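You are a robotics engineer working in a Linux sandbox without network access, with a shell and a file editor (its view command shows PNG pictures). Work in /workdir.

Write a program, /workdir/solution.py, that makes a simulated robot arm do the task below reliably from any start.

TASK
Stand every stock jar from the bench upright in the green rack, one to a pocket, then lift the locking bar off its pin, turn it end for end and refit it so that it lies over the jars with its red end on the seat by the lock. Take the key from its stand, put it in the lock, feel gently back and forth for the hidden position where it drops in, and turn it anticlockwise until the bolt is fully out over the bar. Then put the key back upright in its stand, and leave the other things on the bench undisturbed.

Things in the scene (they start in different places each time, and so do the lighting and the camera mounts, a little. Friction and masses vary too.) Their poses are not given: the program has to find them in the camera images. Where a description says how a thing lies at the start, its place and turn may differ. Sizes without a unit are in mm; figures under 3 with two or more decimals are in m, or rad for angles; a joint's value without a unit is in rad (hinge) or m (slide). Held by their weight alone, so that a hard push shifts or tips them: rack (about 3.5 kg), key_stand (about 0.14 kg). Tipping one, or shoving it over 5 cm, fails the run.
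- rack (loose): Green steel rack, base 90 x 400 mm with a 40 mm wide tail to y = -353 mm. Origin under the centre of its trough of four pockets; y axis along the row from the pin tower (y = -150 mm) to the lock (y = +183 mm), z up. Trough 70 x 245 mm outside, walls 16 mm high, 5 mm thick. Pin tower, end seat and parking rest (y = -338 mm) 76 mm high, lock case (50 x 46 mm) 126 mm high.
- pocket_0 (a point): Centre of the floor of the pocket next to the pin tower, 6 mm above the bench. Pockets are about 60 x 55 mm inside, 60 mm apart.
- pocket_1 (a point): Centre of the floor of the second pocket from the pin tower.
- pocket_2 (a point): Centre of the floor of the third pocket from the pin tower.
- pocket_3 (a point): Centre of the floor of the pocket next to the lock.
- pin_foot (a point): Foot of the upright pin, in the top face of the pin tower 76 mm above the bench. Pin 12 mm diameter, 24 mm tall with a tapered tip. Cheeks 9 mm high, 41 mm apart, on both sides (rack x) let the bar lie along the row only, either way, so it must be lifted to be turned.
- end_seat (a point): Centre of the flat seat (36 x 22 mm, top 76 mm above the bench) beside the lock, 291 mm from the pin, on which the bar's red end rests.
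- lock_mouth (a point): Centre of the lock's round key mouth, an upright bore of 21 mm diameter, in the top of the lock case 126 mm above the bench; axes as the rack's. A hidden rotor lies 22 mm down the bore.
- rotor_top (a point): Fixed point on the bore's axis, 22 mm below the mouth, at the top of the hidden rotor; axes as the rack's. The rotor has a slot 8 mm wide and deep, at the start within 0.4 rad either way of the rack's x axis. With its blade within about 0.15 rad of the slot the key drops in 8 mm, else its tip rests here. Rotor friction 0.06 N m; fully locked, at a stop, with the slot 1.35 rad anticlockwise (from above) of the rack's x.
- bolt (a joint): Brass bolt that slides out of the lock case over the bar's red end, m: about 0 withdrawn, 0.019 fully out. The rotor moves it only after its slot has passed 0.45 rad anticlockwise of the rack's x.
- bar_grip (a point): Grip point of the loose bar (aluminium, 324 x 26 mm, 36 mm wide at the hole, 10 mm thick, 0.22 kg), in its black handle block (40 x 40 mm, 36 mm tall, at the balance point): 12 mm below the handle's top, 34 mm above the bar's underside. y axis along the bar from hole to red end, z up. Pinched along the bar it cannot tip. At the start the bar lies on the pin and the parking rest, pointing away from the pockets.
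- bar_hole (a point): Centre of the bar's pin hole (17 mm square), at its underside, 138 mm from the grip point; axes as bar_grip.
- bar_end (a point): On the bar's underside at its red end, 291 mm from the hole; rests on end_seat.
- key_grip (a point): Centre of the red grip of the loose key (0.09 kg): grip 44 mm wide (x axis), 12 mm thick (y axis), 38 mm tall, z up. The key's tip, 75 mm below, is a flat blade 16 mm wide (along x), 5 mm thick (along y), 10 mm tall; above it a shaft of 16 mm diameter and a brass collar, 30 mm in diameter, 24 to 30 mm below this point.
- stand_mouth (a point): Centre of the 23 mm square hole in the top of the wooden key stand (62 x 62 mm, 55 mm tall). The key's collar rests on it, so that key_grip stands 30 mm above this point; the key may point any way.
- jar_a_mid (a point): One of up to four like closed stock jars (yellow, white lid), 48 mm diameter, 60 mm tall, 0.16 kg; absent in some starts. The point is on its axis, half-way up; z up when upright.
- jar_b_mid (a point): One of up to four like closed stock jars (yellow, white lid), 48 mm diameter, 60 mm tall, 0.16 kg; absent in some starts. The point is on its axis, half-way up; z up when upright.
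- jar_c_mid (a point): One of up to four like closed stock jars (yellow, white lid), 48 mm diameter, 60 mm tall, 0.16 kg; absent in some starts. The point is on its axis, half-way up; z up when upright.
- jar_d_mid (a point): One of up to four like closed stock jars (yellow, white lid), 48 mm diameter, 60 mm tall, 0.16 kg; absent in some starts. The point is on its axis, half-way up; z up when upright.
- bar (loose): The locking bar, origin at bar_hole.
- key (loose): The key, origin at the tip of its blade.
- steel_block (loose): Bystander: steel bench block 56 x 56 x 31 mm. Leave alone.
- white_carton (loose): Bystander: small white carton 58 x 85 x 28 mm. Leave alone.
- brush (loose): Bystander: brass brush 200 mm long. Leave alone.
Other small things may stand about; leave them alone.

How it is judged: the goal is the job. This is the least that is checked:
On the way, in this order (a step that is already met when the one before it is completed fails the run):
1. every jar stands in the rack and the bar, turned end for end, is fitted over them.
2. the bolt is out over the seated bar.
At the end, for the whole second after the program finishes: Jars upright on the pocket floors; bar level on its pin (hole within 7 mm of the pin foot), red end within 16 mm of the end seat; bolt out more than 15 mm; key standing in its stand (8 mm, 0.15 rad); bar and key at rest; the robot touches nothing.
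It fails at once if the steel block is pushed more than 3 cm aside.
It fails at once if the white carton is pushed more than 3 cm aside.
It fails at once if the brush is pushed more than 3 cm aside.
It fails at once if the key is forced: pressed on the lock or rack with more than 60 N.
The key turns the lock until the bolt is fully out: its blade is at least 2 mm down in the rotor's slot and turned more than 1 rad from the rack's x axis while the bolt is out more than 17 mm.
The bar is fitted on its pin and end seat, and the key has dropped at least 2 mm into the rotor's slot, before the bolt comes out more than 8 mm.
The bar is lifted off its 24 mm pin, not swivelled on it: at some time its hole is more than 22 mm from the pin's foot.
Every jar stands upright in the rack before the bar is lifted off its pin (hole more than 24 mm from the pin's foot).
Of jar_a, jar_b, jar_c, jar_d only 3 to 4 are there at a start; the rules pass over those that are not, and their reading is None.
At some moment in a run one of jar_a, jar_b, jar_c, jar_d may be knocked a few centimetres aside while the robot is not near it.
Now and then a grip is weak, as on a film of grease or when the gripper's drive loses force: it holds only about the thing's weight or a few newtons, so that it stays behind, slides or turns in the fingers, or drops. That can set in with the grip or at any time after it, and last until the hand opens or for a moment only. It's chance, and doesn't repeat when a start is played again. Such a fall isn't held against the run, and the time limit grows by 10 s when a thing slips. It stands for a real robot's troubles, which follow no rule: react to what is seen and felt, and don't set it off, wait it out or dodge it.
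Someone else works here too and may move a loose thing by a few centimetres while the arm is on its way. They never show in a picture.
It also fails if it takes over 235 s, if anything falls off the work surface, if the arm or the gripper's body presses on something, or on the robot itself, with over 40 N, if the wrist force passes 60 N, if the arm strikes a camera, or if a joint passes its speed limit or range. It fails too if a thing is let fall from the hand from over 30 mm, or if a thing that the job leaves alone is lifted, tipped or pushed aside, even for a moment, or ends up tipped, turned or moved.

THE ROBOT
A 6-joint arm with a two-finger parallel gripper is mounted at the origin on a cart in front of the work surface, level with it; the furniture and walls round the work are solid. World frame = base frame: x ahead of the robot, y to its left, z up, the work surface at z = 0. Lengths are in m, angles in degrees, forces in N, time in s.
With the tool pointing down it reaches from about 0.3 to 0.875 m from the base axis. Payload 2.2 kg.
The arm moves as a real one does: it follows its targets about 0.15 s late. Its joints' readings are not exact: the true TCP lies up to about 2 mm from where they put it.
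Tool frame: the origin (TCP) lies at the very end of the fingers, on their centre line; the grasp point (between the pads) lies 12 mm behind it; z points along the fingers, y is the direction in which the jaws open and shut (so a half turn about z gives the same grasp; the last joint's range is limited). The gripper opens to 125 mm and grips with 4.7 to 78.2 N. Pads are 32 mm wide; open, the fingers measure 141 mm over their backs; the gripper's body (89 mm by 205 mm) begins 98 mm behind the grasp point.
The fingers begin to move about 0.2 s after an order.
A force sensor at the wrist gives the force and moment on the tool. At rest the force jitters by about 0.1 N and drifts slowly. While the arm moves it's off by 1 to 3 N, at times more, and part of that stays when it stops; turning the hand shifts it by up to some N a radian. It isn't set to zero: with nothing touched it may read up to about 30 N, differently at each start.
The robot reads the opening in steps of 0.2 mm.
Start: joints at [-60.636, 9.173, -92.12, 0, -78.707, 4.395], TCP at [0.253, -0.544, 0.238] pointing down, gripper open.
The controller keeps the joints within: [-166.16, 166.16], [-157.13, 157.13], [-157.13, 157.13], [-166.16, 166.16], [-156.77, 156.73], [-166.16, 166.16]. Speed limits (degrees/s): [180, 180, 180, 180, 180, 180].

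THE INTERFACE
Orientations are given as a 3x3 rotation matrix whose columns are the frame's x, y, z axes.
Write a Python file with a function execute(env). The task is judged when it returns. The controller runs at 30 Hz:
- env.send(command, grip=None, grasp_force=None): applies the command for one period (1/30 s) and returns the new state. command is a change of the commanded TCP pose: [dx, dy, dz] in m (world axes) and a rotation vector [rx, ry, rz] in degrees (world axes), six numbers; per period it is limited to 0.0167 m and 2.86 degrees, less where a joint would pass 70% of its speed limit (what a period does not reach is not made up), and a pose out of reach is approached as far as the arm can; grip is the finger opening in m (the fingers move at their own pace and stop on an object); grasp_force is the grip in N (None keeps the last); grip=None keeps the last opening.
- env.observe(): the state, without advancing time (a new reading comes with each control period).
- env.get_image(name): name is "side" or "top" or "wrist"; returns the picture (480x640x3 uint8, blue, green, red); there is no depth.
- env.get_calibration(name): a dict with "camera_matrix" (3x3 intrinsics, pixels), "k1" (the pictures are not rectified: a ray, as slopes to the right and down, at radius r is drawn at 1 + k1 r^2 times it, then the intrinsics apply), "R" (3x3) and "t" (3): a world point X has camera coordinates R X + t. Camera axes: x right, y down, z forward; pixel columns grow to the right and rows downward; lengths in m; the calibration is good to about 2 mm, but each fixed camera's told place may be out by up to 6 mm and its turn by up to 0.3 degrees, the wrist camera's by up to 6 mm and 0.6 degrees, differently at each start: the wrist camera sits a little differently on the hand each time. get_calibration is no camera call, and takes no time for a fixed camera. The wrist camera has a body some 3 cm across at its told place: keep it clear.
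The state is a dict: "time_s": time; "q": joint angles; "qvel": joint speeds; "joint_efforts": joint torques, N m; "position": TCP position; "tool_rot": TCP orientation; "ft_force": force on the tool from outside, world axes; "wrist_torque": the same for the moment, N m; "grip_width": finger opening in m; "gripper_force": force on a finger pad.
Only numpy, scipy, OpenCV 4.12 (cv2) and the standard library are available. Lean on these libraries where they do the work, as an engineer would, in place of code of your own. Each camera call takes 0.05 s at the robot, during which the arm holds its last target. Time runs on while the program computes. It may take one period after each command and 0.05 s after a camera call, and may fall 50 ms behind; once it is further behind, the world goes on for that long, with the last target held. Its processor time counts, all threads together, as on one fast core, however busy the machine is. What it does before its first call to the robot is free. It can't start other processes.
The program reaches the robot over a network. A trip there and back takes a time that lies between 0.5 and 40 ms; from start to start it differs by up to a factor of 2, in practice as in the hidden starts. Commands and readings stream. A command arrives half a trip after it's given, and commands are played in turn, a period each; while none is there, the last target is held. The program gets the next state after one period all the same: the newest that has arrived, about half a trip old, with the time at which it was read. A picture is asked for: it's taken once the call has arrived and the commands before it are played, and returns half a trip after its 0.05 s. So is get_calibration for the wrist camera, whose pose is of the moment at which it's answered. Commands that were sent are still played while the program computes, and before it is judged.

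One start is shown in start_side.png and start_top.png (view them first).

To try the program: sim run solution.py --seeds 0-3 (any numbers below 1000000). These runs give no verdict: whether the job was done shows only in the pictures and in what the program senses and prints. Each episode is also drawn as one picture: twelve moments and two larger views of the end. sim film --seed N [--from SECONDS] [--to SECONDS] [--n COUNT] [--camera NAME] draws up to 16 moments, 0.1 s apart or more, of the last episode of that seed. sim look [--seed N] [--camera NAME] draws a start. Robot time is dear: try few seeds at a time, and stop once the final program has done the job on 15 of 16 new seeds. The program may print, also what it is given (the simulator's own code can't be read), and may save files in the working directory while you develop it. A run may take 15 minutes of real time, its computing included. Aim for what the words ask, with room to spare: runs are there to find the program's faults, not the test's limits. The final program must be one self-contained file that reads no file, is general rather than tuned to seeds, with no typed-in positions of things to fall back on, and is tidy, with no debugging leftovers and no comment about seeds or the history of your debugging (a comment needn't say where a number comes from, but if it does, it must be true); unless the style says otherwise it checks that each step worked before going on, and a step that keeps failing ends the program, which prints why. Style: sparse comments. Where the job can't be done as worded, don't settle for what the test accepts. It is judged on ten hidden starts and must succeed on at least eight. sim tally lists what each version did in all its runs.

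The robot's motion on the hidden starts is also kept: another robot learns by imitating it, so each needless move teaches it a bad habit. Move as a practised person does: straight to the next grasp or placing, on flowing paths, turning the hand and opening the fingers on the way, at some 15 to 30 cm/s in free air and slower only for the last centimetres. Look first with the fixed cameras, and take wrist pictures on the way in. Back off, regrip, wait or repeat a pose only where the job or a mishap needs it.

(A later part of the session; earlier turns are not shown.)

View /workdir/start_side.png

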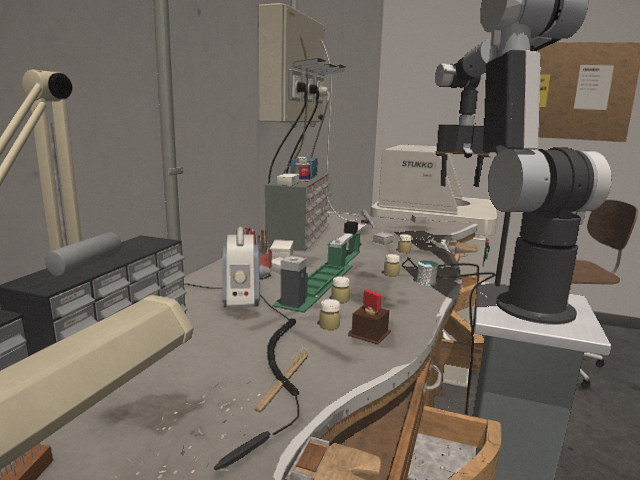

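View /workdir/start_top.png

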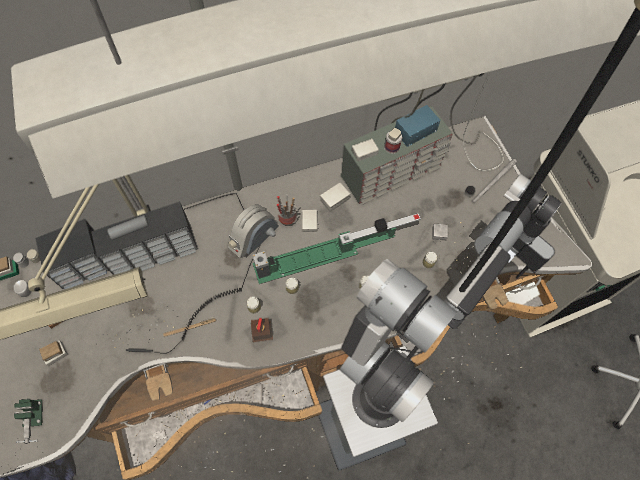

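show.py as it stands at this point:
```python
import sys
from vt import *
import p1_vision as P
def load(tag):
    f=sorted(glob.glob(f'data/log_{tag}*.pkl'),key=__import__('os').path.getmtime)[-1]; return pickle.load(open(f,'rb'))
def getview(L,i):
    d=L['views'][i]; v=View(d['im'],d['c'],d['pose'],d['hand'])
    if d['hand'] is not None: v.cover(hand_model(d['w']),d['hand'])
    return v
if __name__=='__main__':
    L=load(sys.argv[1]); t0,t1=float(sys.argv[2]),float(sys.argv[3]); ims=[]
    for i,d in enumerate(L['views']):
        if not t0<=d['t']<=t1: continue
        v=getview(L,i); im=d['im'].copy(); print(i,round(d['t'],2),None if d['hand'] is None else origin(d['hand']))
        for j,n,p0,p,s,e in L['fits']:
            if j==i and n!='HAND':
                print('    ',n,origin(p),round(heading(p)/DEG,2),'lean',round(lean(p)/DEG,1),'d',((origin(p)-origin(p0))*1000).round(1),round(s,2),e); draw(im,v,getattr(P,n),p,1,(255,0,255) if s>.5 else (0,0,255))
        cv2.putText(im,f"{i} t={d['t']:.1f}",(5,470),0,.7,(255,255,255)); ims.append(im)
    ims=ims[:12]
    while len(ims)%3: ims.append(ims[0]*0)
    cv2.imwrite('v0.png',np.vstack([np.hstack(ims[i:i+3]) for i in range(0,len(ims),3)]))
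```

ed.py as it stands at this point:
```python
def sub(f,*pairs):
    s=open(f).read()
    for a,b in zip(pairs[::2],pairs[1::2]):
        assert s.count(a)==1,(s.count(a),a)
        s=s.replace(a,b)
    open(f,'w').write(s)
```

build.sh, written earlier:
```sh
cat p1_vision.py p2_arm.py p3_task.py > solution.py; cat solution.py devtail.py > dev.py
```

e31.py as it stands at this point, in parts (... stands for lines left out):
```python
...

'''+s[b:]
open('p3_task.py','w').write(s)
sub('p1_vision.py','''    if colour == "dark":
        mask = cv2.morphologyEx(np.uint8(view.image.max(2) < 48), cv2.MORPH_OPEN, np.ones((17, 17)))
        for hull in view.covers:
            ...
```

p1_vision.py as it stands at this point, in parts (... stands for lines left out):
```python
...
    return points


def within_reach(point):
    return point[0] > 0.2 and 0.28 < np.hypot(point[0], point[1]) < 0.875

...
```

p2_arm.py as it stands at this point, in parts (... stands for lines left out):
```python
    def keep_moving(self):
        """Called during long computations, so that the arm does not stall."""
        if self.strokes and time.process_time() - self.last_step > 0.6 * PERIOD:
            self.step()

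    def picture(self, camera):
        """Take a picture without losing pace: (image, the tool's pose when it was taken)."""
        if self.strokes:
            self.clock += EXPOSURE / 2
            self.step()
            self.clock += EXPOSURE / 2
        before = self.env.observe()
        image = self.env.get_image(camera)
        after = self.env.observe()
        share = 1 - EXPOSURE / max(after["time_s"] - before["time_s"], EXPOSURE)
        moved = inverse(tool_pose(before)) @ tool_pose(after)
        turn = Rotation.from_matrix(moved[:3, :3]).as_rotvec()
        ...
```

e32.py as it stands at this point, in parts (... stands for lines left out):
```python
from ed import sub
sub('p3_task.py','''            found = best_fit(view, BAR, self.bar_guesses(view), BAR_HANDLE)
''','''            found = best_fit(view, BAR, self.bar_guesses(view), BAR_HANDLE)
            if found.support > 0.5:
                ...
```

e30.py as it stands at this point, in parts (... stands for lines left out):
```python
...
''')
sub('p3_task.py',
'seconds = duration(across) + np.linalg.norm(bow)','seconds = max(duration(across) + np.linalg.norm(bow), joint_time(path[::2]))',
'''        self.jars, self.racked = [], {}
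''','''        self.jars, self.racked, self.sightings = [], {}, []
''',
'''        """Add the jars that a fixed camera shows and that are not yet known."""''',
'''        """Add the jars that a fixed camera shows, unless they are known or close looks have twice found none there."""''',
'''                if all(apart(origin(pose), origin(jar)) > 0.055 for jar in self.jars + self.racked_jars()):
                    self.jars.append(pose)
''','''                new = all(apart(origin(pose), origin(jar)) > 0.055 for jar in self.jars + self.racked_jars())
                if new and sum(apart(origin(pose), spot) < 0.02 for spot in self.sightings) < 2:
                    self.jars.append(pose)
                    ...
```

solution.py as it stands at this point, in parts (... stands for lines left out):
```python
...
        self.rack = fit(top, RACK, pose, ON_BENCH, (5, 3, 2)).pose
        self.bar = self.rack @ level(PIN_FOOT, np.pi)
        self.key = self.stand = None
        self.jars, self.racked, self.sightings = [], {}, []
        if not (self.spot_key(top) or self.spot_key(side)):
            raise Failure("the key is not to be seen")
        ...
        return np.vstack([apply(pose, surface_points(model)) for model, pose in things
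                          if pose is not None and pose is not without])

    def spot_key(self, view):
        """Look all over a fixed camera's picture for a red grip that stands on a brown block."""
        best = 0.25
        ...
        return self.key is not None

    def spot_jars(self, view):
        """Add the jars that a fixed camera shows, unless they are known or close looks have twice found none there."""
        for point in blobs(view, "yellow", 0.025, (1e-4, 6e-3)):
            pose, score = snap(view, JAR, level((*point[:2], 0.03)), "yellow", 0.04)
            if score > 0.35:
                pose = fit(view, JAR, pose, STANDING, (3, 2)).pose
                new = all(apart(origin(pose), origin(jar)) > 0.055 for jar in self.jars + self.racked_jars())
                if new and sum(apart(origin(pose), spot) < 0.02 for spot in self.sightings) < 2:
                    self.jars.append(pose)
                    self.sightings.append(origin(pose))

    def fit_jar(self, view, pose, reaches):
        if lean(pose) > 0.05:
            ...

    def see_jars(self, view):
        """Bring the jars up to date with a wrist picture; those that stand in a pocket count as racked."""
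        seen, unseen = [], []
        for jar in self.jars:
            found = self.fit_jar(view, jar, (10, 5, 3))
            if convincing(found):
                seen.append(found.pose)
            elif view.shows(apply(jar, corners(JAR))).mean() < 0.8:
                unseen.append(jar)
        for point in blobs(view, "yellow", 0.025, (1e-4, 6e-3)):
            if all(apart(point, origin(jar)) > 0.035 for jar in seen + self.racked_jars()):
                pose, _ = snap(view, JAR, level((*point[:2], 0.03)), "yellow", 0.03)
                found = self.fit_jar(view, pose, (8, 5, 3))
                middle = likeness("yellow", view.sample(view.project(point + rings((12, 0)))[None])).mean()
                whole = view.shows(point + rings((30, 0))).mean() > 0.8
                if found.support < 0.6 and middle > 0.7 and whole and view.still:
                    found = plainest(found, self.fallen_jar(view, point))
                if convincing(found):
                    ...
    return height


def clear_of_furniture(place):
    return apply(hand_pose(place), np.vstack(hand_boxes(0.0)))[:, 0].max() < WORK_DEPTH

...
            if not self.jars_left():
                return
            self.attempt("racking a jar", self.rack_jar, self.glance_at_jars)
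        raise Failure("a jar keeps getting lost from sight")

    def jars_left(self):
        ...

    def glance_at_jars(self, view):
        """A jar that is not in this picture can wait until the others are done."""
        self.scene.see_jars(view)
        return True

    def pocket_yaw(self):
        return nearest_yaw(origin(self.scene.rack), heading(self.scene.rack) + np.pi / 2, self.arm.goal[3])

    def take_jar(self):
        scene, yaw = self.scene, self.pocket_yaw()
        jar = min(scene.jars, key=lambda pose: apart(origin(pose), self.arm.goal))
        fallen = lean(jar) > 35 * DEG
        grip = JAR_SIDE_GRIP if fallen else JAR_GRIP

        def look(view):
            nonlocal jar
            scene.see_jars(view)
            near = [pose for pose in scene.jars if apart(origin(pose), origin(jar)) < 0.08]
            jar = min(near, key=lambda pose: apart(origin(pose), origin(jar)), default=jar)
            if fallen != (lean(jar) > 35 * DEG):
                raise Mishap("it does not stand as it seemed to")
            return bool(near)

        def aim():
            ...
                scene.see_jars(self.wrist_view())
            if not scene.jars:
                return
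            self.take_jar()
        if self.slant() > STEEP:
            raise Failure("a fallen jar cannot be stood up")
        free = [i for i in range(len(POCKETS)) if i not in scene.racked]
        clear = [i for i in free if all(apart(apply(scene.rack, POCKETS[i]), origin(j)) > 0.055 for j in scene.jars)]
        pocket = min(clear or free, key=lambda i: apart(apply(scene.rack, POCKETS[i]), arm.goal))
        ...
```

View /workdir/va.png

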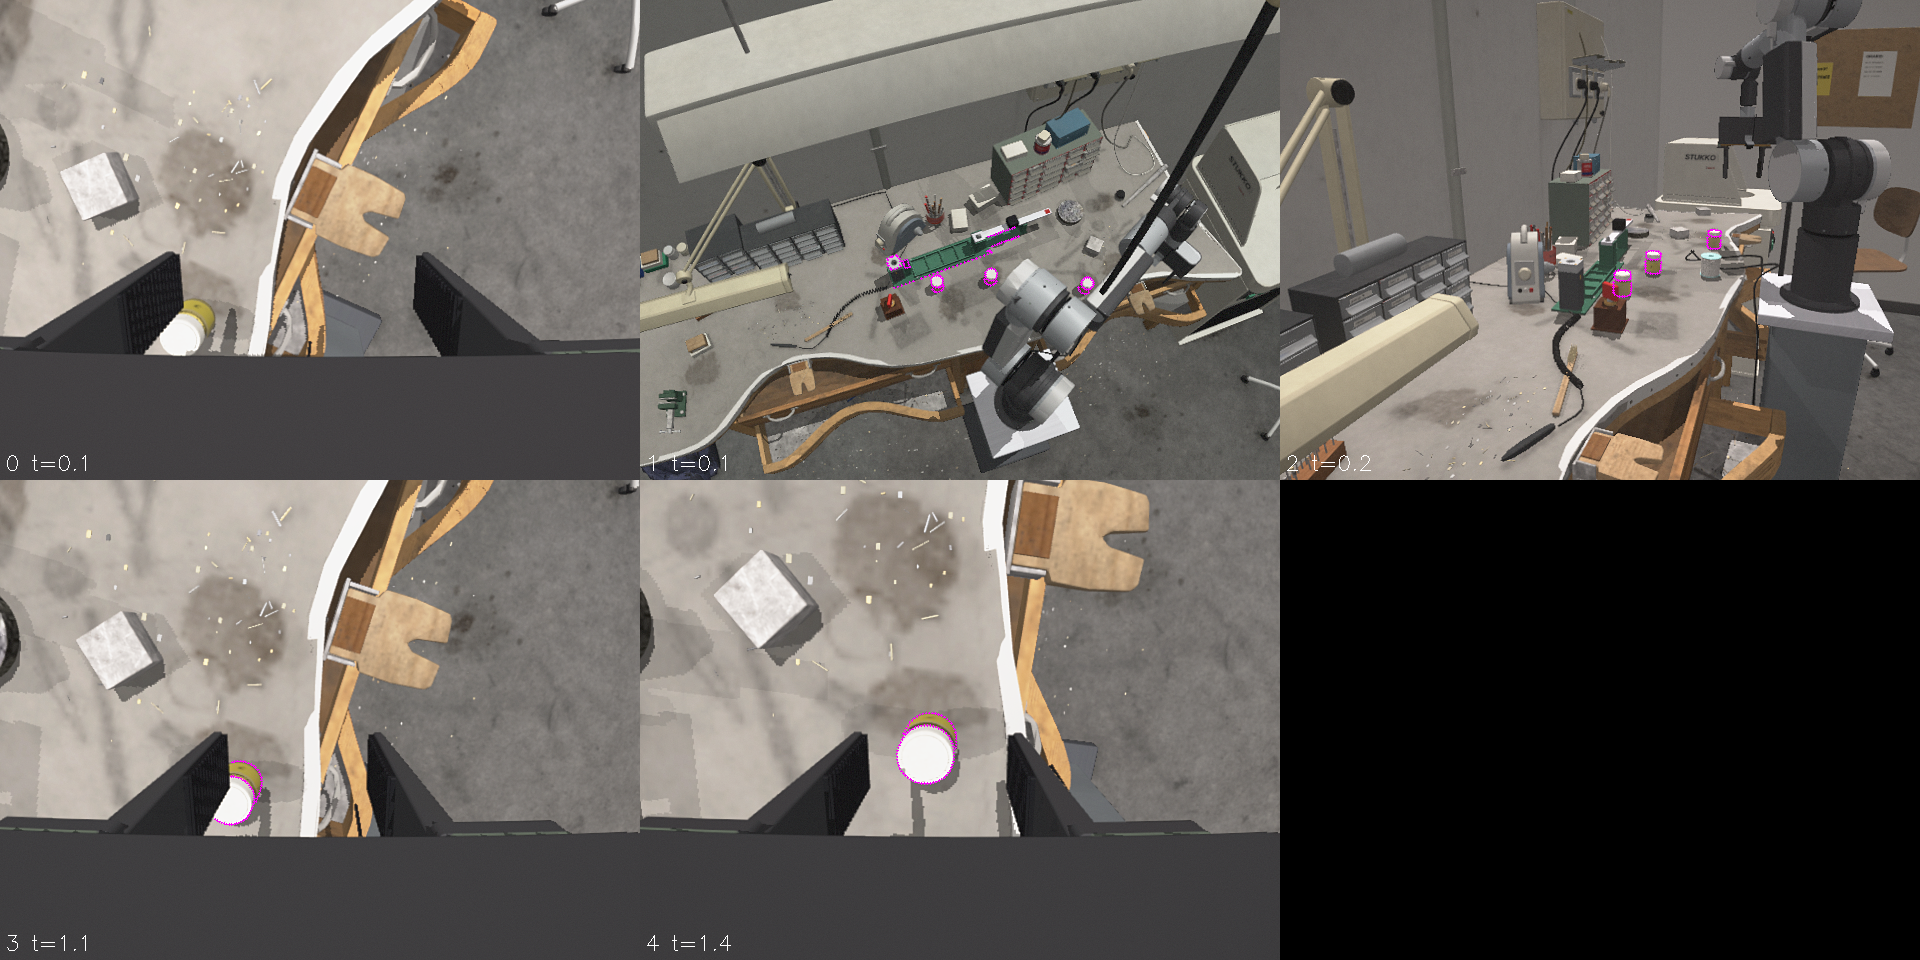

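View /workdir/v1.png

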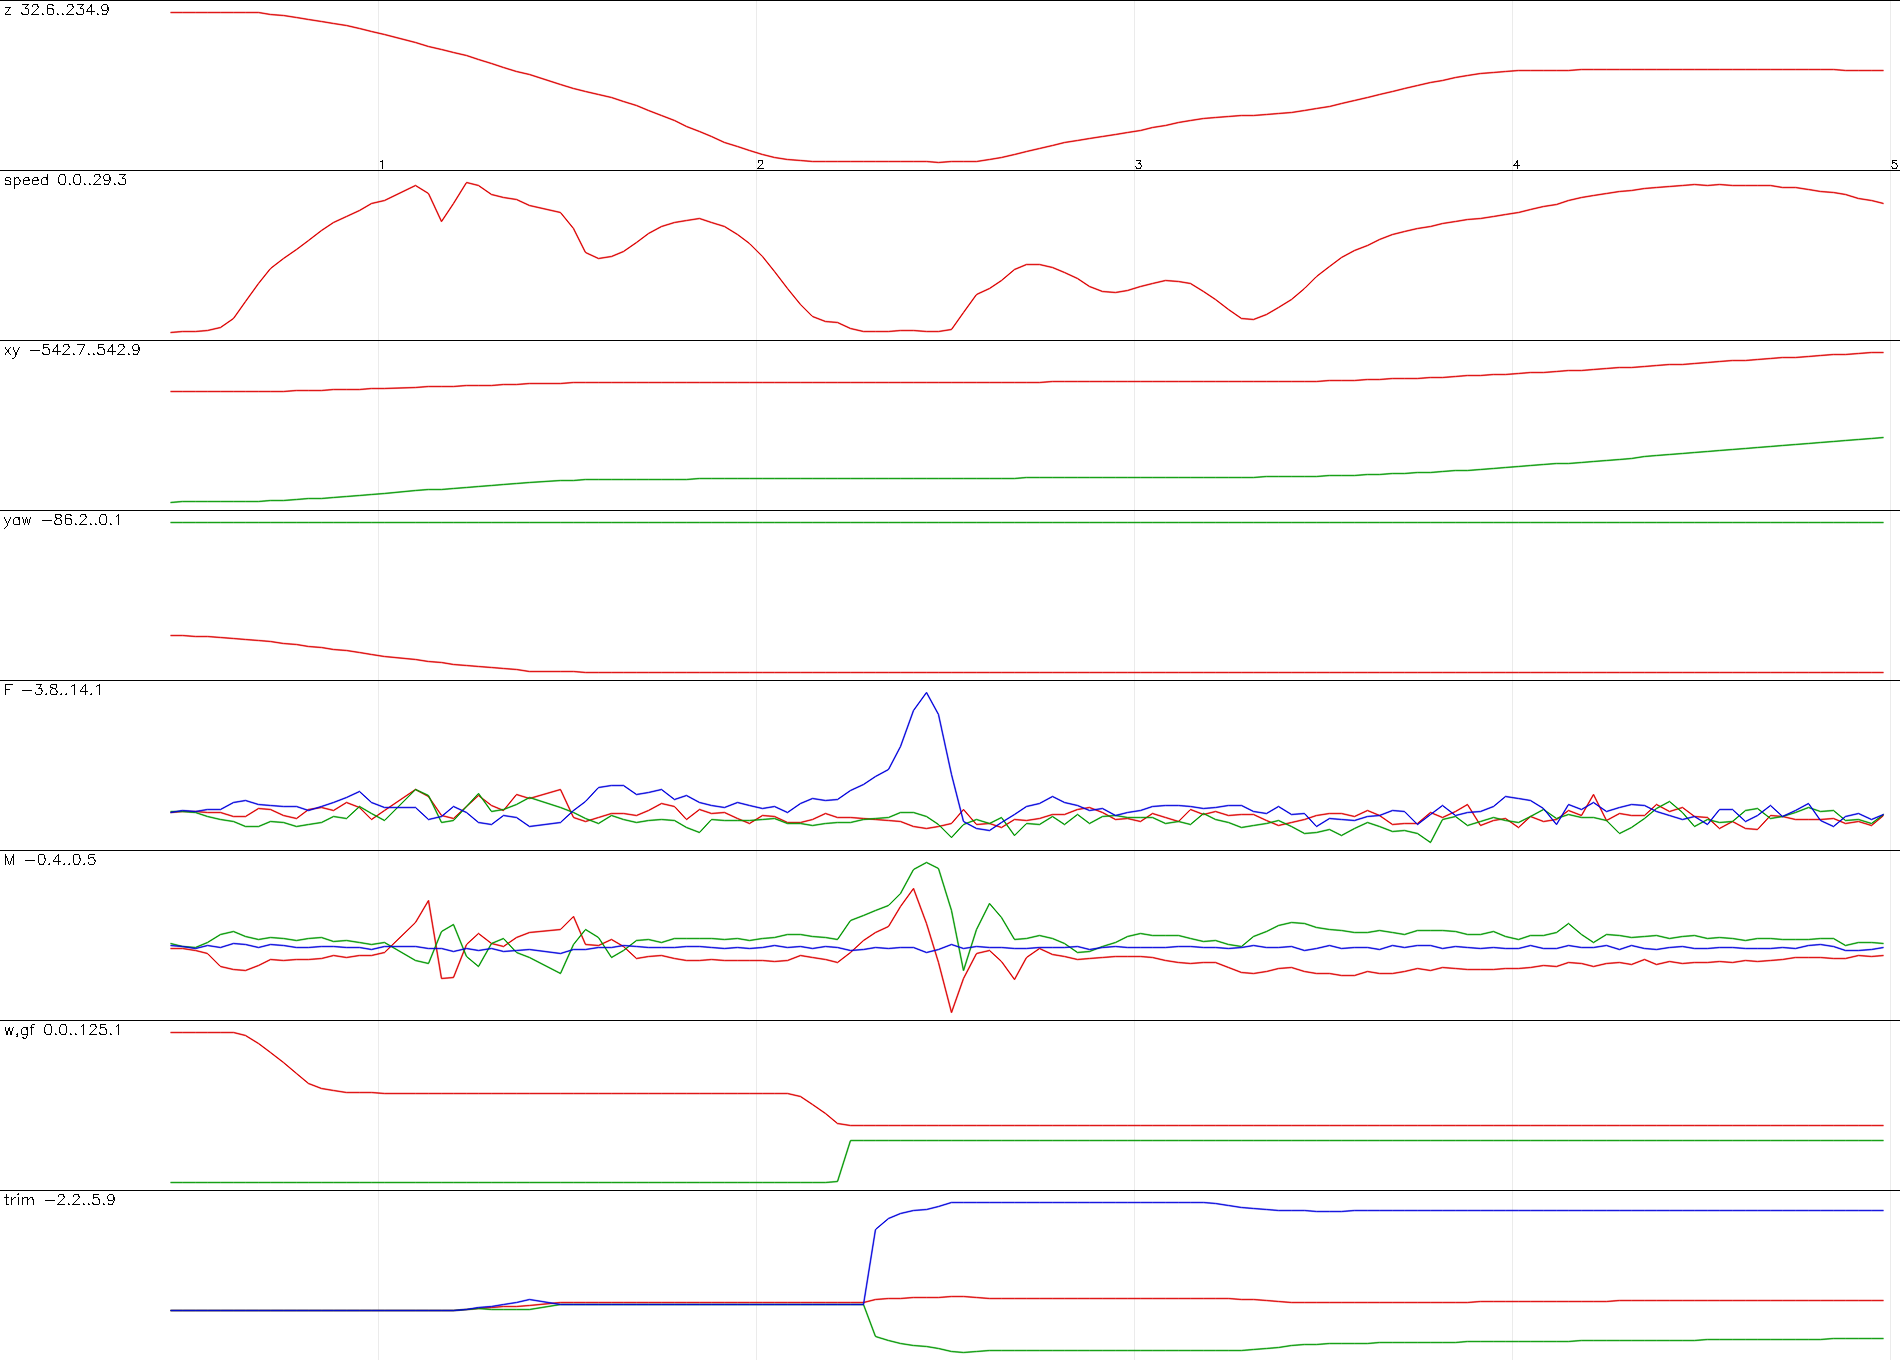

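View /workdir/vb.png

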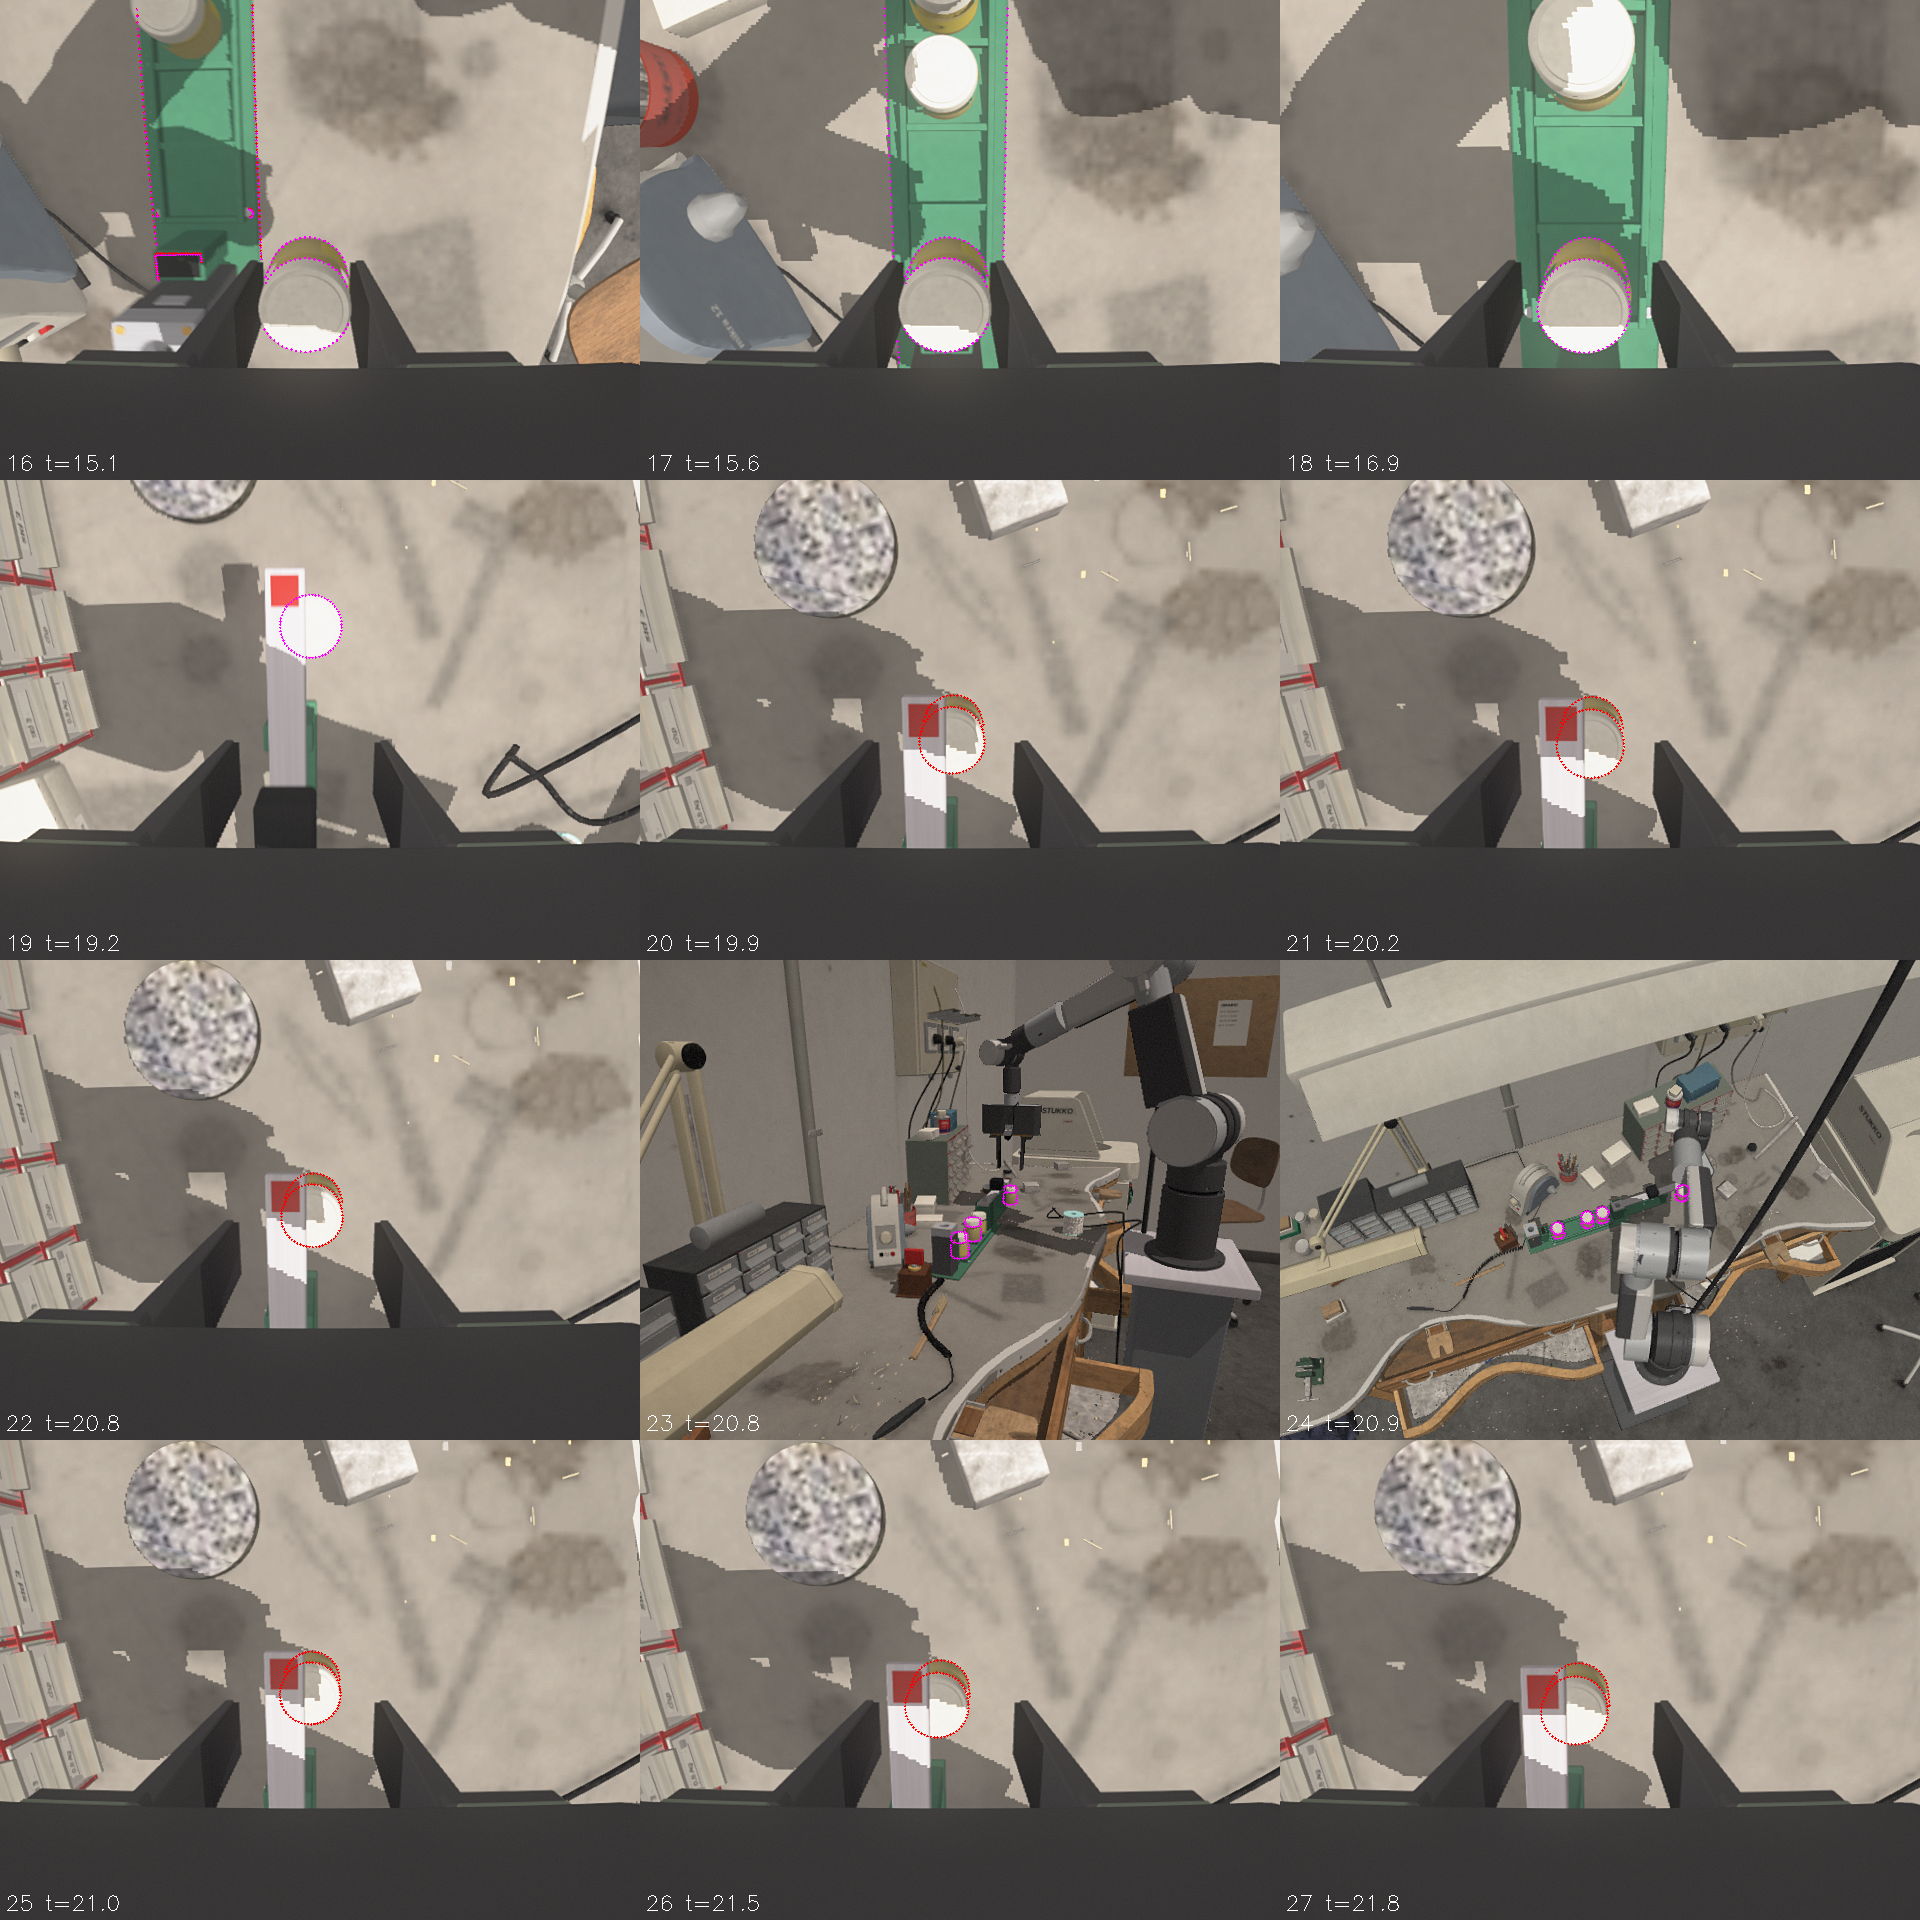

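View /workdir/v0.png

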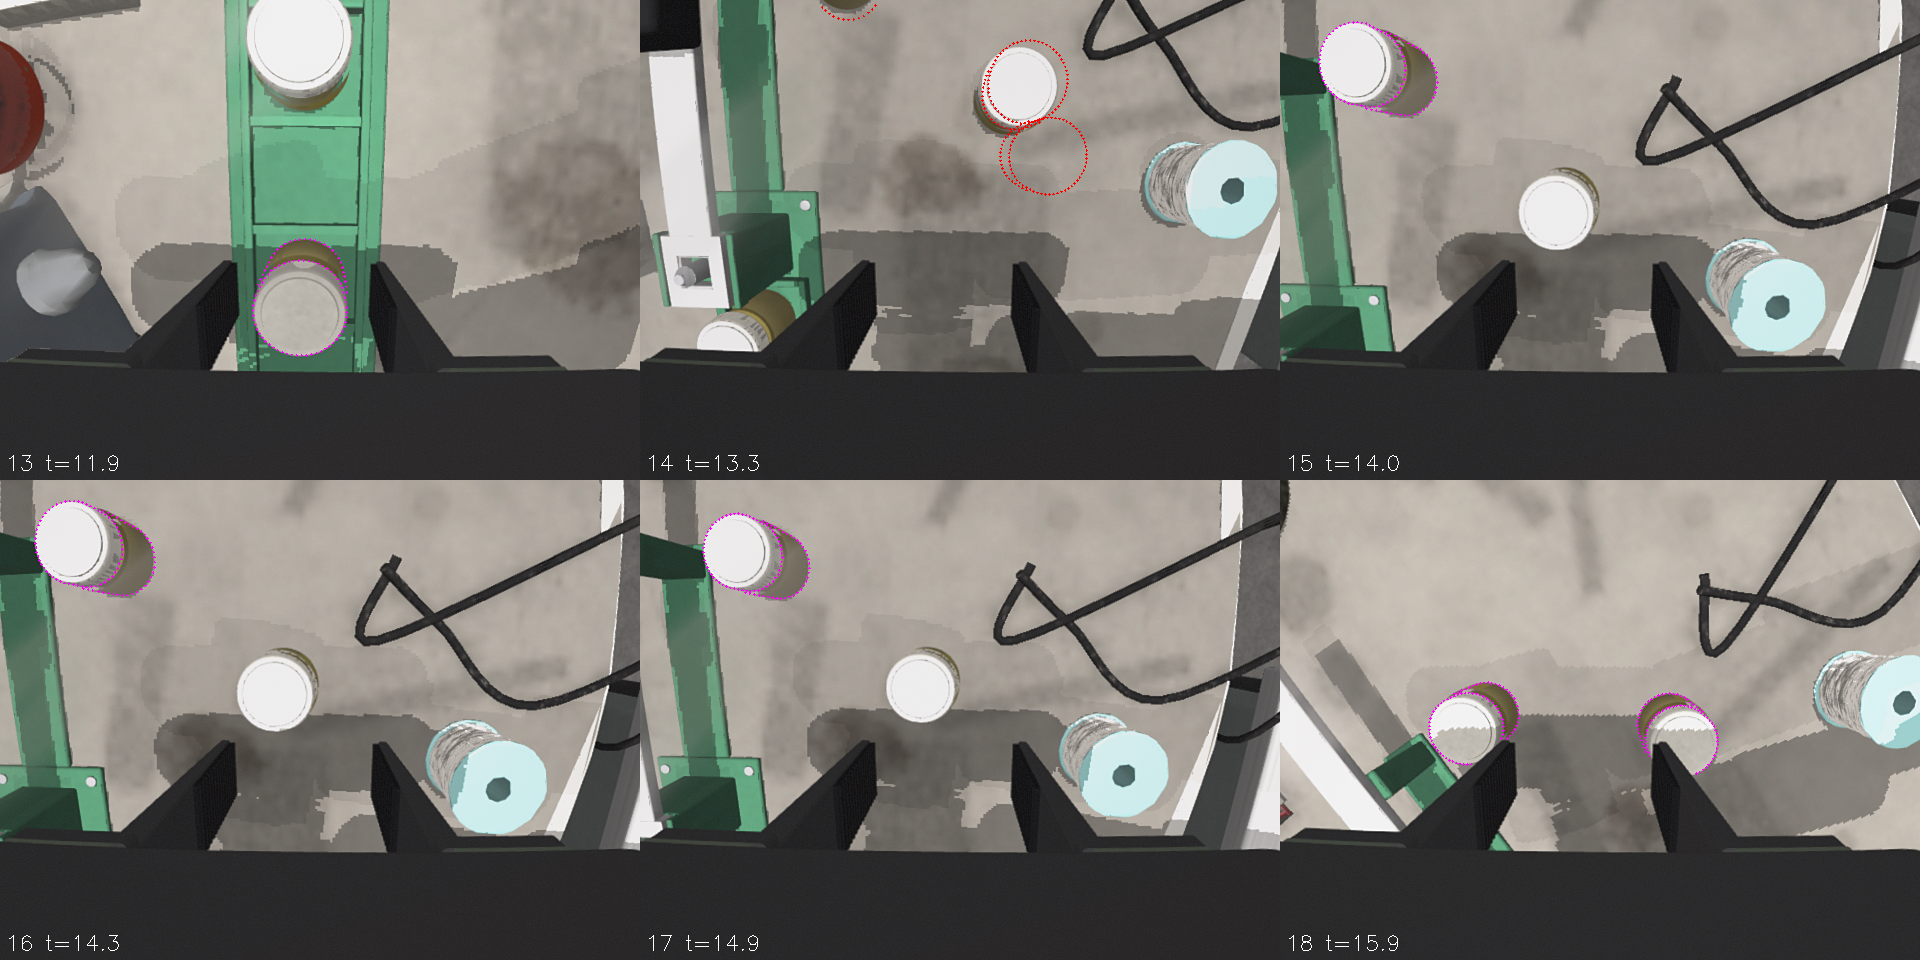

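```bash
cd /workdir && python3 show.py 0.2316 0 4 | cut -c1-100| grep -v '0.0 0$' | head -20; cat > e38.py <<'E'
from ed import sub
sub('p1_vision.py','''def within_reach(point):''','''def lids(view, near):
    """Points on the axes of the circles, of a jar lid's size, that lie a few centimetres from a point."""
    view.idle()
    top = np.array([*near[:2], 0.06])
    radius = 0.022 * view.focal / max(apply(view.to_camera, top)[2], 0.1)
    grey = cv2.convertScaleAbs(cv2.cvtColor(view.image, cv2.COLOR_BGR2GRAY))
    circles = cv2.HoughCircles(grey, cv2.HOUGH_GRADIENT, 1.5, radius, param1=60, param2=25,
                               minRadius=int(0.88 * radius), maxRadius=int(1.12 * radius) + 1)
    points = [] if circles is None else [view.on_plane(circle[:2], top[2]) for circle in circles[0]]
    return [point for point in points if apart(point, near) < 0.07]


def within_reach(point):''')
sub('p2_arm.py','''            self.step()
            widths.append(self.state["grip_width"])
''','''            self.step()
            # The pause shows the bias well, but the hand must not shift for it while it grips.
            known = self.bias.copy()
            self.learn_bias()
            self.base = self.base + self.bias - known
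            widths.append(self.state["grip_width"])
''')
sub('p3_task.py',
'self.jars, self.racked, self.sightings = [], {}, []','self.jars, self.racked = [], {}',
'''        """Add the jars that a fixed camera shows, unless they are known or close looks have twice found none there."""''',
'''        """Add the jars that a fixed camera shows and that are not yet known."""''',
'''                new = all(apart(origin(pose), origin(jar)) > 0.055 for jar in self.jars + self.racked_jars())
                if new and sum(apart(origin(pose), spot) < 0.02 for spot in self.sightings) < 2:
                    self.jars.append(pose)
                    self.sightings.append(origin(pose))
''','''                if all(apart(origin(pose), origin(jar)) > 0.055 for jar in self.jars + self.racked_jars()):
                    self.jars.append(pose)
''',
'''        seen, unseen = [], []
        for jar in self.jars:
            found = self.fit_jar(view, jar, (10, 5, 3))
            if convincing(found):
                seen.append(found.pose)
            elif view.shows(apply(jar, corners(JAR))).mean() < 0.8:
                unseen.append(jar)
''','''        seen, unseen = [], []
        if any(self.bar_gap(origin(jar)) < 0.05 for jar in self.jars):
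            view.cover(BAR[:2], self.bar)
        for jar in self.jars:
            found, shown = self.fit_jar(view, jar, (10, 5, 3)), view.shows(apply(jar, corners(JAR))).mean()
            if not convincing(found) and shown > 0.4:
                # Seen from straight above, a jar that has been moved shows no yellow.
                moved = [self.fit_jar(view, level(point), (6, 3)) for point in lids(view, origin(jar))]
                found = next(filter(convincing, moved), found)
            if convincing(found):
                seen.append(found.pose)
            elif shown < 0.8:
                unseen.append(jar)
''',
'''    def spot_key(self, view):''','''    def bar_gap(self, point):
        """How far a point lies to the side of the bar, as seen from above."""
        x, y, _ = apply(inverse(self.bar), point)
        return np.hypot(max(abs(x) - 0.013, 0), max(abs(y - 0.141) - 0.162, 0))

    def under_bar(self, jar):
        return lean(jar) < 0.05 and self.bar_gap(origin(jar)) < 0.027

    def spot_key(self, view):''',
'''def clear_of_furniture(place):''','''def touches(place, solids, obstacles, margin):
    local = apply(inverse(hand_pose(place)), obstacles)
    return any(np.all((local > solid.min(0) - margin) & (local < solid.max(0) + margin), axis=1).any()
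               for solid in solids)


def clear_of_furniture(place):''',
'''        raise Failure("a jar keeps getting lost from sight")''','''        raise Failure("the fixed cameras show a jar that the wrist camera keeps missing")''',
'''    def take_jar(self):
        scene, yaw = self.scene, self.pocket_yaw()
        jar = min(scene.jars, key=lambda pose: apart(origin(pose), self.arm.goal))
        fallen''','''    def follow_jar(self, view, jar):
        """The pose of a jar after a new picture, or None if it is gone."""
        self.scene.see_jars(view)
        near = [pose for pose in self.scene.jars if apart(origin(pose), origin(jar)) < 0.08]
        return min(near, key=lambda pose: apart(origin(pose), origin(jar)), default=None)

    def way_out(self, jar, choices):
        """The first (distance, yaw, pitch) with which a slanted hand can draw a jar from under the bar.

        Returns it with the place at which to grip and the pull from there.
        """
        obstacles, boxes = self.scene.obstacles(jar), hand_boxes(JAR_GRIP.opening)
        low = obstacles[obstacles[:, 2] < 0.07]
        for distance, yaw, pitch in choices:
            place = np.array([0, 0, 0, yaw, pitch])
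            place[:3] = origin(jar) + JAR_SIDE_GRIP.depth * hand_pose(place)[:3, 2]
            pull = -distance * np.sign(pitch) * np.array([np.cos(yaw), np.sin(yaw), 0, 0, 0])
            if (self.scene.bar_gap(origin(jar) + pull[:3]) > 0.036
                    and all(distance_to(low, origin(jar) + share * pull[:3]) > 0.03 for share in (0.5, 1))
                    and not any(touches(place + share * pull, boxes, obstacles, 0.007) for share in (0, 0.5))
                    and self.has_room(place + pull, boxes, obstacles)):
                return (distance, yaw, pitch), place, pull
            self.arm.keep_moving()
        raise Mishap("there is no room to draw it from under the bar")

    def draw_out(self, jar):
        """Slide a jar from under the bar's overhanging end, so that it can be gripped from above."""
        scene, arm = self.scene, self.arm
        yaws = sorted(heading(scene.rack) + np.arange(-135, 136, 22.5) * DEG, key=lambda y: abs(y - arm.goal[3]))
        choices = [(distance, yaw, side * pitch * DEG) for distance in (0.03, 0.045, 0.06, 0.08)
                   for pitch in (25, 35, 45) for yaw in yaws for side in (1, -1)]
        choice, place, pull = self.way_out(jar, choices)

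        def look(view):
            nonlocal jar, choice, place, pull
            found = self.follow_jar(view, jar)
            if found is not None:
                jar = found
                choice, place, pull = self.way_out(jar, [choice] + choices)
            return found is not None

        self.approach(lambda: place + pull, 0.045, look, JAR_GRIP.opening)
        arm.stroke((place - arm.goal) * (0, 0, 1, 0, 0))
        arm.stroke(place - arm.goal, delay=arm.remaining() / 2)
        arm.run(0.1)
        arm.close(JAR_GRIP.width, JAR_GRIP.force)
        arm.held_width = None
        arm.stroke(pull)
        arm.stroke(rise(0.002), arm.remaining(), shape=swell)
        arm.run()
        arm.release(JAR_GRIP.opening)
        arm.stroke(rise(0.06))
        scene.jars = [frame(pull[:3]) @ jar if pose is jar else pose for pose in scene.jars]

    def take_jar(self, jar):
        scene, yaw = self.scene, self.pocket_yaw()
        fallen''',
'''            scene.see_jars(view)
            near = [pose for pose in scene.jars if apart(origin(pose), origin(jar)) < 0.08]
            jar = min(near, key=lambda pose: apart(origin(pose), origin(jar)), default=jar)
            if fallen != (lean(jar) > 35 * DEG):
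                raise Mishap("it does not stand as it seemed to")
            return bool(near)
''','''            found = self.follow_jar(view, jar)
            jar = jar if found is None else found
            if fallen != (lean(jar) > 35 * DEG) or scene.under_bar(jar):
                raise Mishap("it does not stand as it seemed to")
            return found is not None
''',
'''            self.take_jar()
        if self.slant() > STEEP:
            raise Failure("a fallen jar cannot be stood up")
''','''            jar = min(scene.jars, key=lambda pose: apart(origin(pose), arm.goal))
            if scene.under_bar(jar):
                self.draw_out(jar)
            else:
                self.take_jar(jar)
        if not self.grip or self.slant() > STEEP:
            raise Failure("a jar cannot be brought to stand where it can be gripped from above")
''')
E
python3 e38.py; sh build.sh; cat > t16.py <<'E'
from show import *
import solution as S, time
class Sc(S.Scene):
    def __init__(s,rack,jars): s.rack=rack; s.bar=rack@level(S.PIN_FOOT,np.pi); s.racked={}; s.jars=jars; s.key=s.stand=None
for tag,ids,rack,jar in (('0.2187',(14,15,16),level((.6,.13,0)),(.4175,-.091,.03)),('0.2316',(19,20,22,26),level((.5652,.1068,0),-.003),(.5475,-.3107,.03))):
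  L=load(tag)
  for i in ids:
    d=L['views'][i]; v=S.View(d['im'],d['c'],d['pose'],d['hand']); v.cover(S.hand_model(d['w']),d['hand']); v.still=False
    s=Sc(rack,[level(jar)]); t=time.time(); j0=s.jars[0]; s.see_jars(v); print(tag,i,round(time.time()-t,3),[(origin(j),j is j0) for j in s.jars])
class A:
    goal=np.array([.56,.1,.1,-np.pi/2,0])
    def keep_moving(s): pass
class J(S.Job):
    def __init__(s): s.arm=A()
j=J()
for rx,ry in ((.48,.0),(.565,.107),(.61,.05)):
  print('rack',rx,ry)
  for y in (-.385,-.41,-.44,-.47):
    row=''
    for x in (-.035,-.02,-.01,0,.01,.02,.035):
        rack=level((rx,ry,0)); jar=level(apply(rack,(x,y,.03))); j.scene=Sc(rack,[jar])
        if not j.scene.under_bar(jar): row+='      free       '; continue
        yaws=sorted(np.arange(-135,136,22.5)*DEG,key=lambda y:abs(y+np.pi/2))
        ch=[(dd,yaw,s*p*DEG) for dd in (.03,.045,.06,.08) for p in (25,35,45) for yaw in yaws for s in (1,-1)]
        t=time.time()
        try: c,pl,pull=j.way_out(jar,ch); row+=f' {c[0]*1e3:3.0f},{c[1]/DEG:4.0f},{c[2]/DEG:3.0f}({time.time()-t:.1f})'
        except S.Mishap: row+='      NONE       '
    print(y,row)
print(S.hand_pose([0,0,0,0,.5])[:3,2])
E
python3 t16.py
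```

```text
0 0.05 [ 0.2537 -0.5427  0.2345]
1 0.11 None
     RACK [0.5615 0.1176 0.    ] -0.27 lean 0.0 d [ 0.2 -0.3  0. ] 0.73 67
     JAR [ 0.547  -0.2972  0.03  ] 0.0 lean 0.0 d [-0.4  0.7  0. ] 0.77 20
     JAR [ 0.4218 -0.0516  0.03  ] 0.0 lean 0.0 d [-4.5 -1.6  0. ] 0.83 20
     JAR [0.3593 0.3149 0.03  ] 0.0 lean 0.0 d [-0.4 -1.7  0. ] 1.0 24
2 0.16 None
     JAR [ 0.5382 -0.3157  0.03  ] 0.0 lean 0.0 d [4.5 2.1 0. ] 0.69 21
     JAR [ 0.3652 -0.2154  0.03  ] 0.0 lean 0.0 d [-0.3  6.8  0. ] 0.64 23
     JAR [ 0.4153 -0.0665  0.03  ] 0.0 lean 0.0 d [-0.1  2.8  0. ] 1.0 32
     JAR [0.3554 0.3006 0.03  ] 0.0 lean 0.0 d [-0.4  3.8  0. ] 1.0 44
3 1.82 [ 0.3349 -0.3072  0.1521]
     JAR [ 0.5449 -0.3073  0.03  ] 0.0 lean 0.0 d [ -2.1 -10.2   0. ] 0.32 33
     JAR [ 0.3742 -0.2108  0.03  ] 0.0 lean 0.0 d [8.9 4.6 0. ] 0.97 58
     JAR [ 0.2369 -0.5023  0.03  ] 0.0 lean 0.0 d [-1.7 -1.3  0. ] 0.17 15
     JAR [ 0.236  -0.4552  0.03  ] 0.0 lean 0.0 d [-0.1 -1.6  0. ] 0.32 41
     JAR [ 0.2036 -0.3429  0.03  ] 0.0 lean 0.0 d [-0.4  3.7  0. ] 0.33 31
     JAR [ 0.5476 -0.3102  0.03  ] 0.0 lean 0.0 d [-2.6 -1.   0. ] 0.78 81
     JAR [ 0.1942 -0.2878  0.03  ] 0.0 lean 0.0 d [-1.5  3.6  0. ] 0.3 28
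4 2.2 [ 0.3595 -0.236   0.1151]
0.2187 14 0.079 [(array([ 0.4377, -0.1278,  0.03  ]), False)]
0.2187 15 0.056 [(array([ 0.4371, -0.1285,  0.03  ]), False)]
0.2187 16 0.058 [(array([ 0.437 , -0.1285,  0.03  ]), False), (array([ 0.5535, -0.2037,  0.03  ]), False)]
0.2316 19 0.019 [(array([ 0.5468, -0.311 ,  0.03  ]), False)]
0.2316 20 0.021 [(array([ 0.547 , -0.3101,  0.03  ]), False)]
0.2316 22 0.018 [(array([ 0.5469, -0.31  ,  0.03  ]), False)]
0.2316 26 0.022 [(array([ 0.5469, -0.3101,  0.03  ]), False)]
rack 0.48 0.0
-0.385   30,   0, 25(0.0)  30,   0, 25(0.0)      NONE             NONE             NONE             NONE             NONE       
-0.41   30,   0, 25(0.0)  30,   0, 25(0.0)  45,   0, 35(0.0)  60,   0, 45(0.0)      NONE             NONE             NONE       
-0.44   30,-135,-25(0.0)  30,   0, 25(0.0)  45,   0, 35(0.0)  60,   0, 45(0.0)      NONE             NONE             NONE       
-0.47       free         30,   0, 25(0.0)  30,  22, 35(0.0)  45,   0, 45(0.1)      NONE             NONE             free       
rack 0.565 0.107
-0.385   30,   0, 25(0.0)  30,   0, 25(0.0)      NONE             NONE             NONE             NONE             NONE       
-0.41   30,   0, 25(0.0)  30,   0, 25(0.0)  45,   0, 35(0.0)  60,   0, 45(0.0)      NONE             NONE             NONE       
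-0.44   30,-135,-25(0.0)  30,   0, 25(0.0)  45,   0, 35(0.0)  60,   0, 45(0.0)      NONE             NONE             NONE       
-0.47       free         30,-135,-25(0.0)  30,-135,-25(0.0)  30,-135,-35(0.0)  30,-135,-45(0.0)      NONE             free       
rack 0.61 0.05
-0.385   30,   0, 25(0.0)  30,   0, 25(0.0)      NONE             NONE             NONE             NONE             NONE       
-0.41   30,   0, 25(0.0)  30,   0, 25(0.0)  45,   0, 35(0.0)  60,   0, 45(0.0)      NONE             NONE             NONE       
-0.44   30,   0, 25(0.0)  30,   0, 25(0.0)  45,   0, 35(0.0)  60,   0, 45(0.0)      NONE             NONE             NONE       
-0.47       free         30,   0, 25(0.0)  30,  22, 35(0.0)  45,   0, 45(0.0)      NONE             NONE             free       
[ 0.4794  0.     -0.8776]
```

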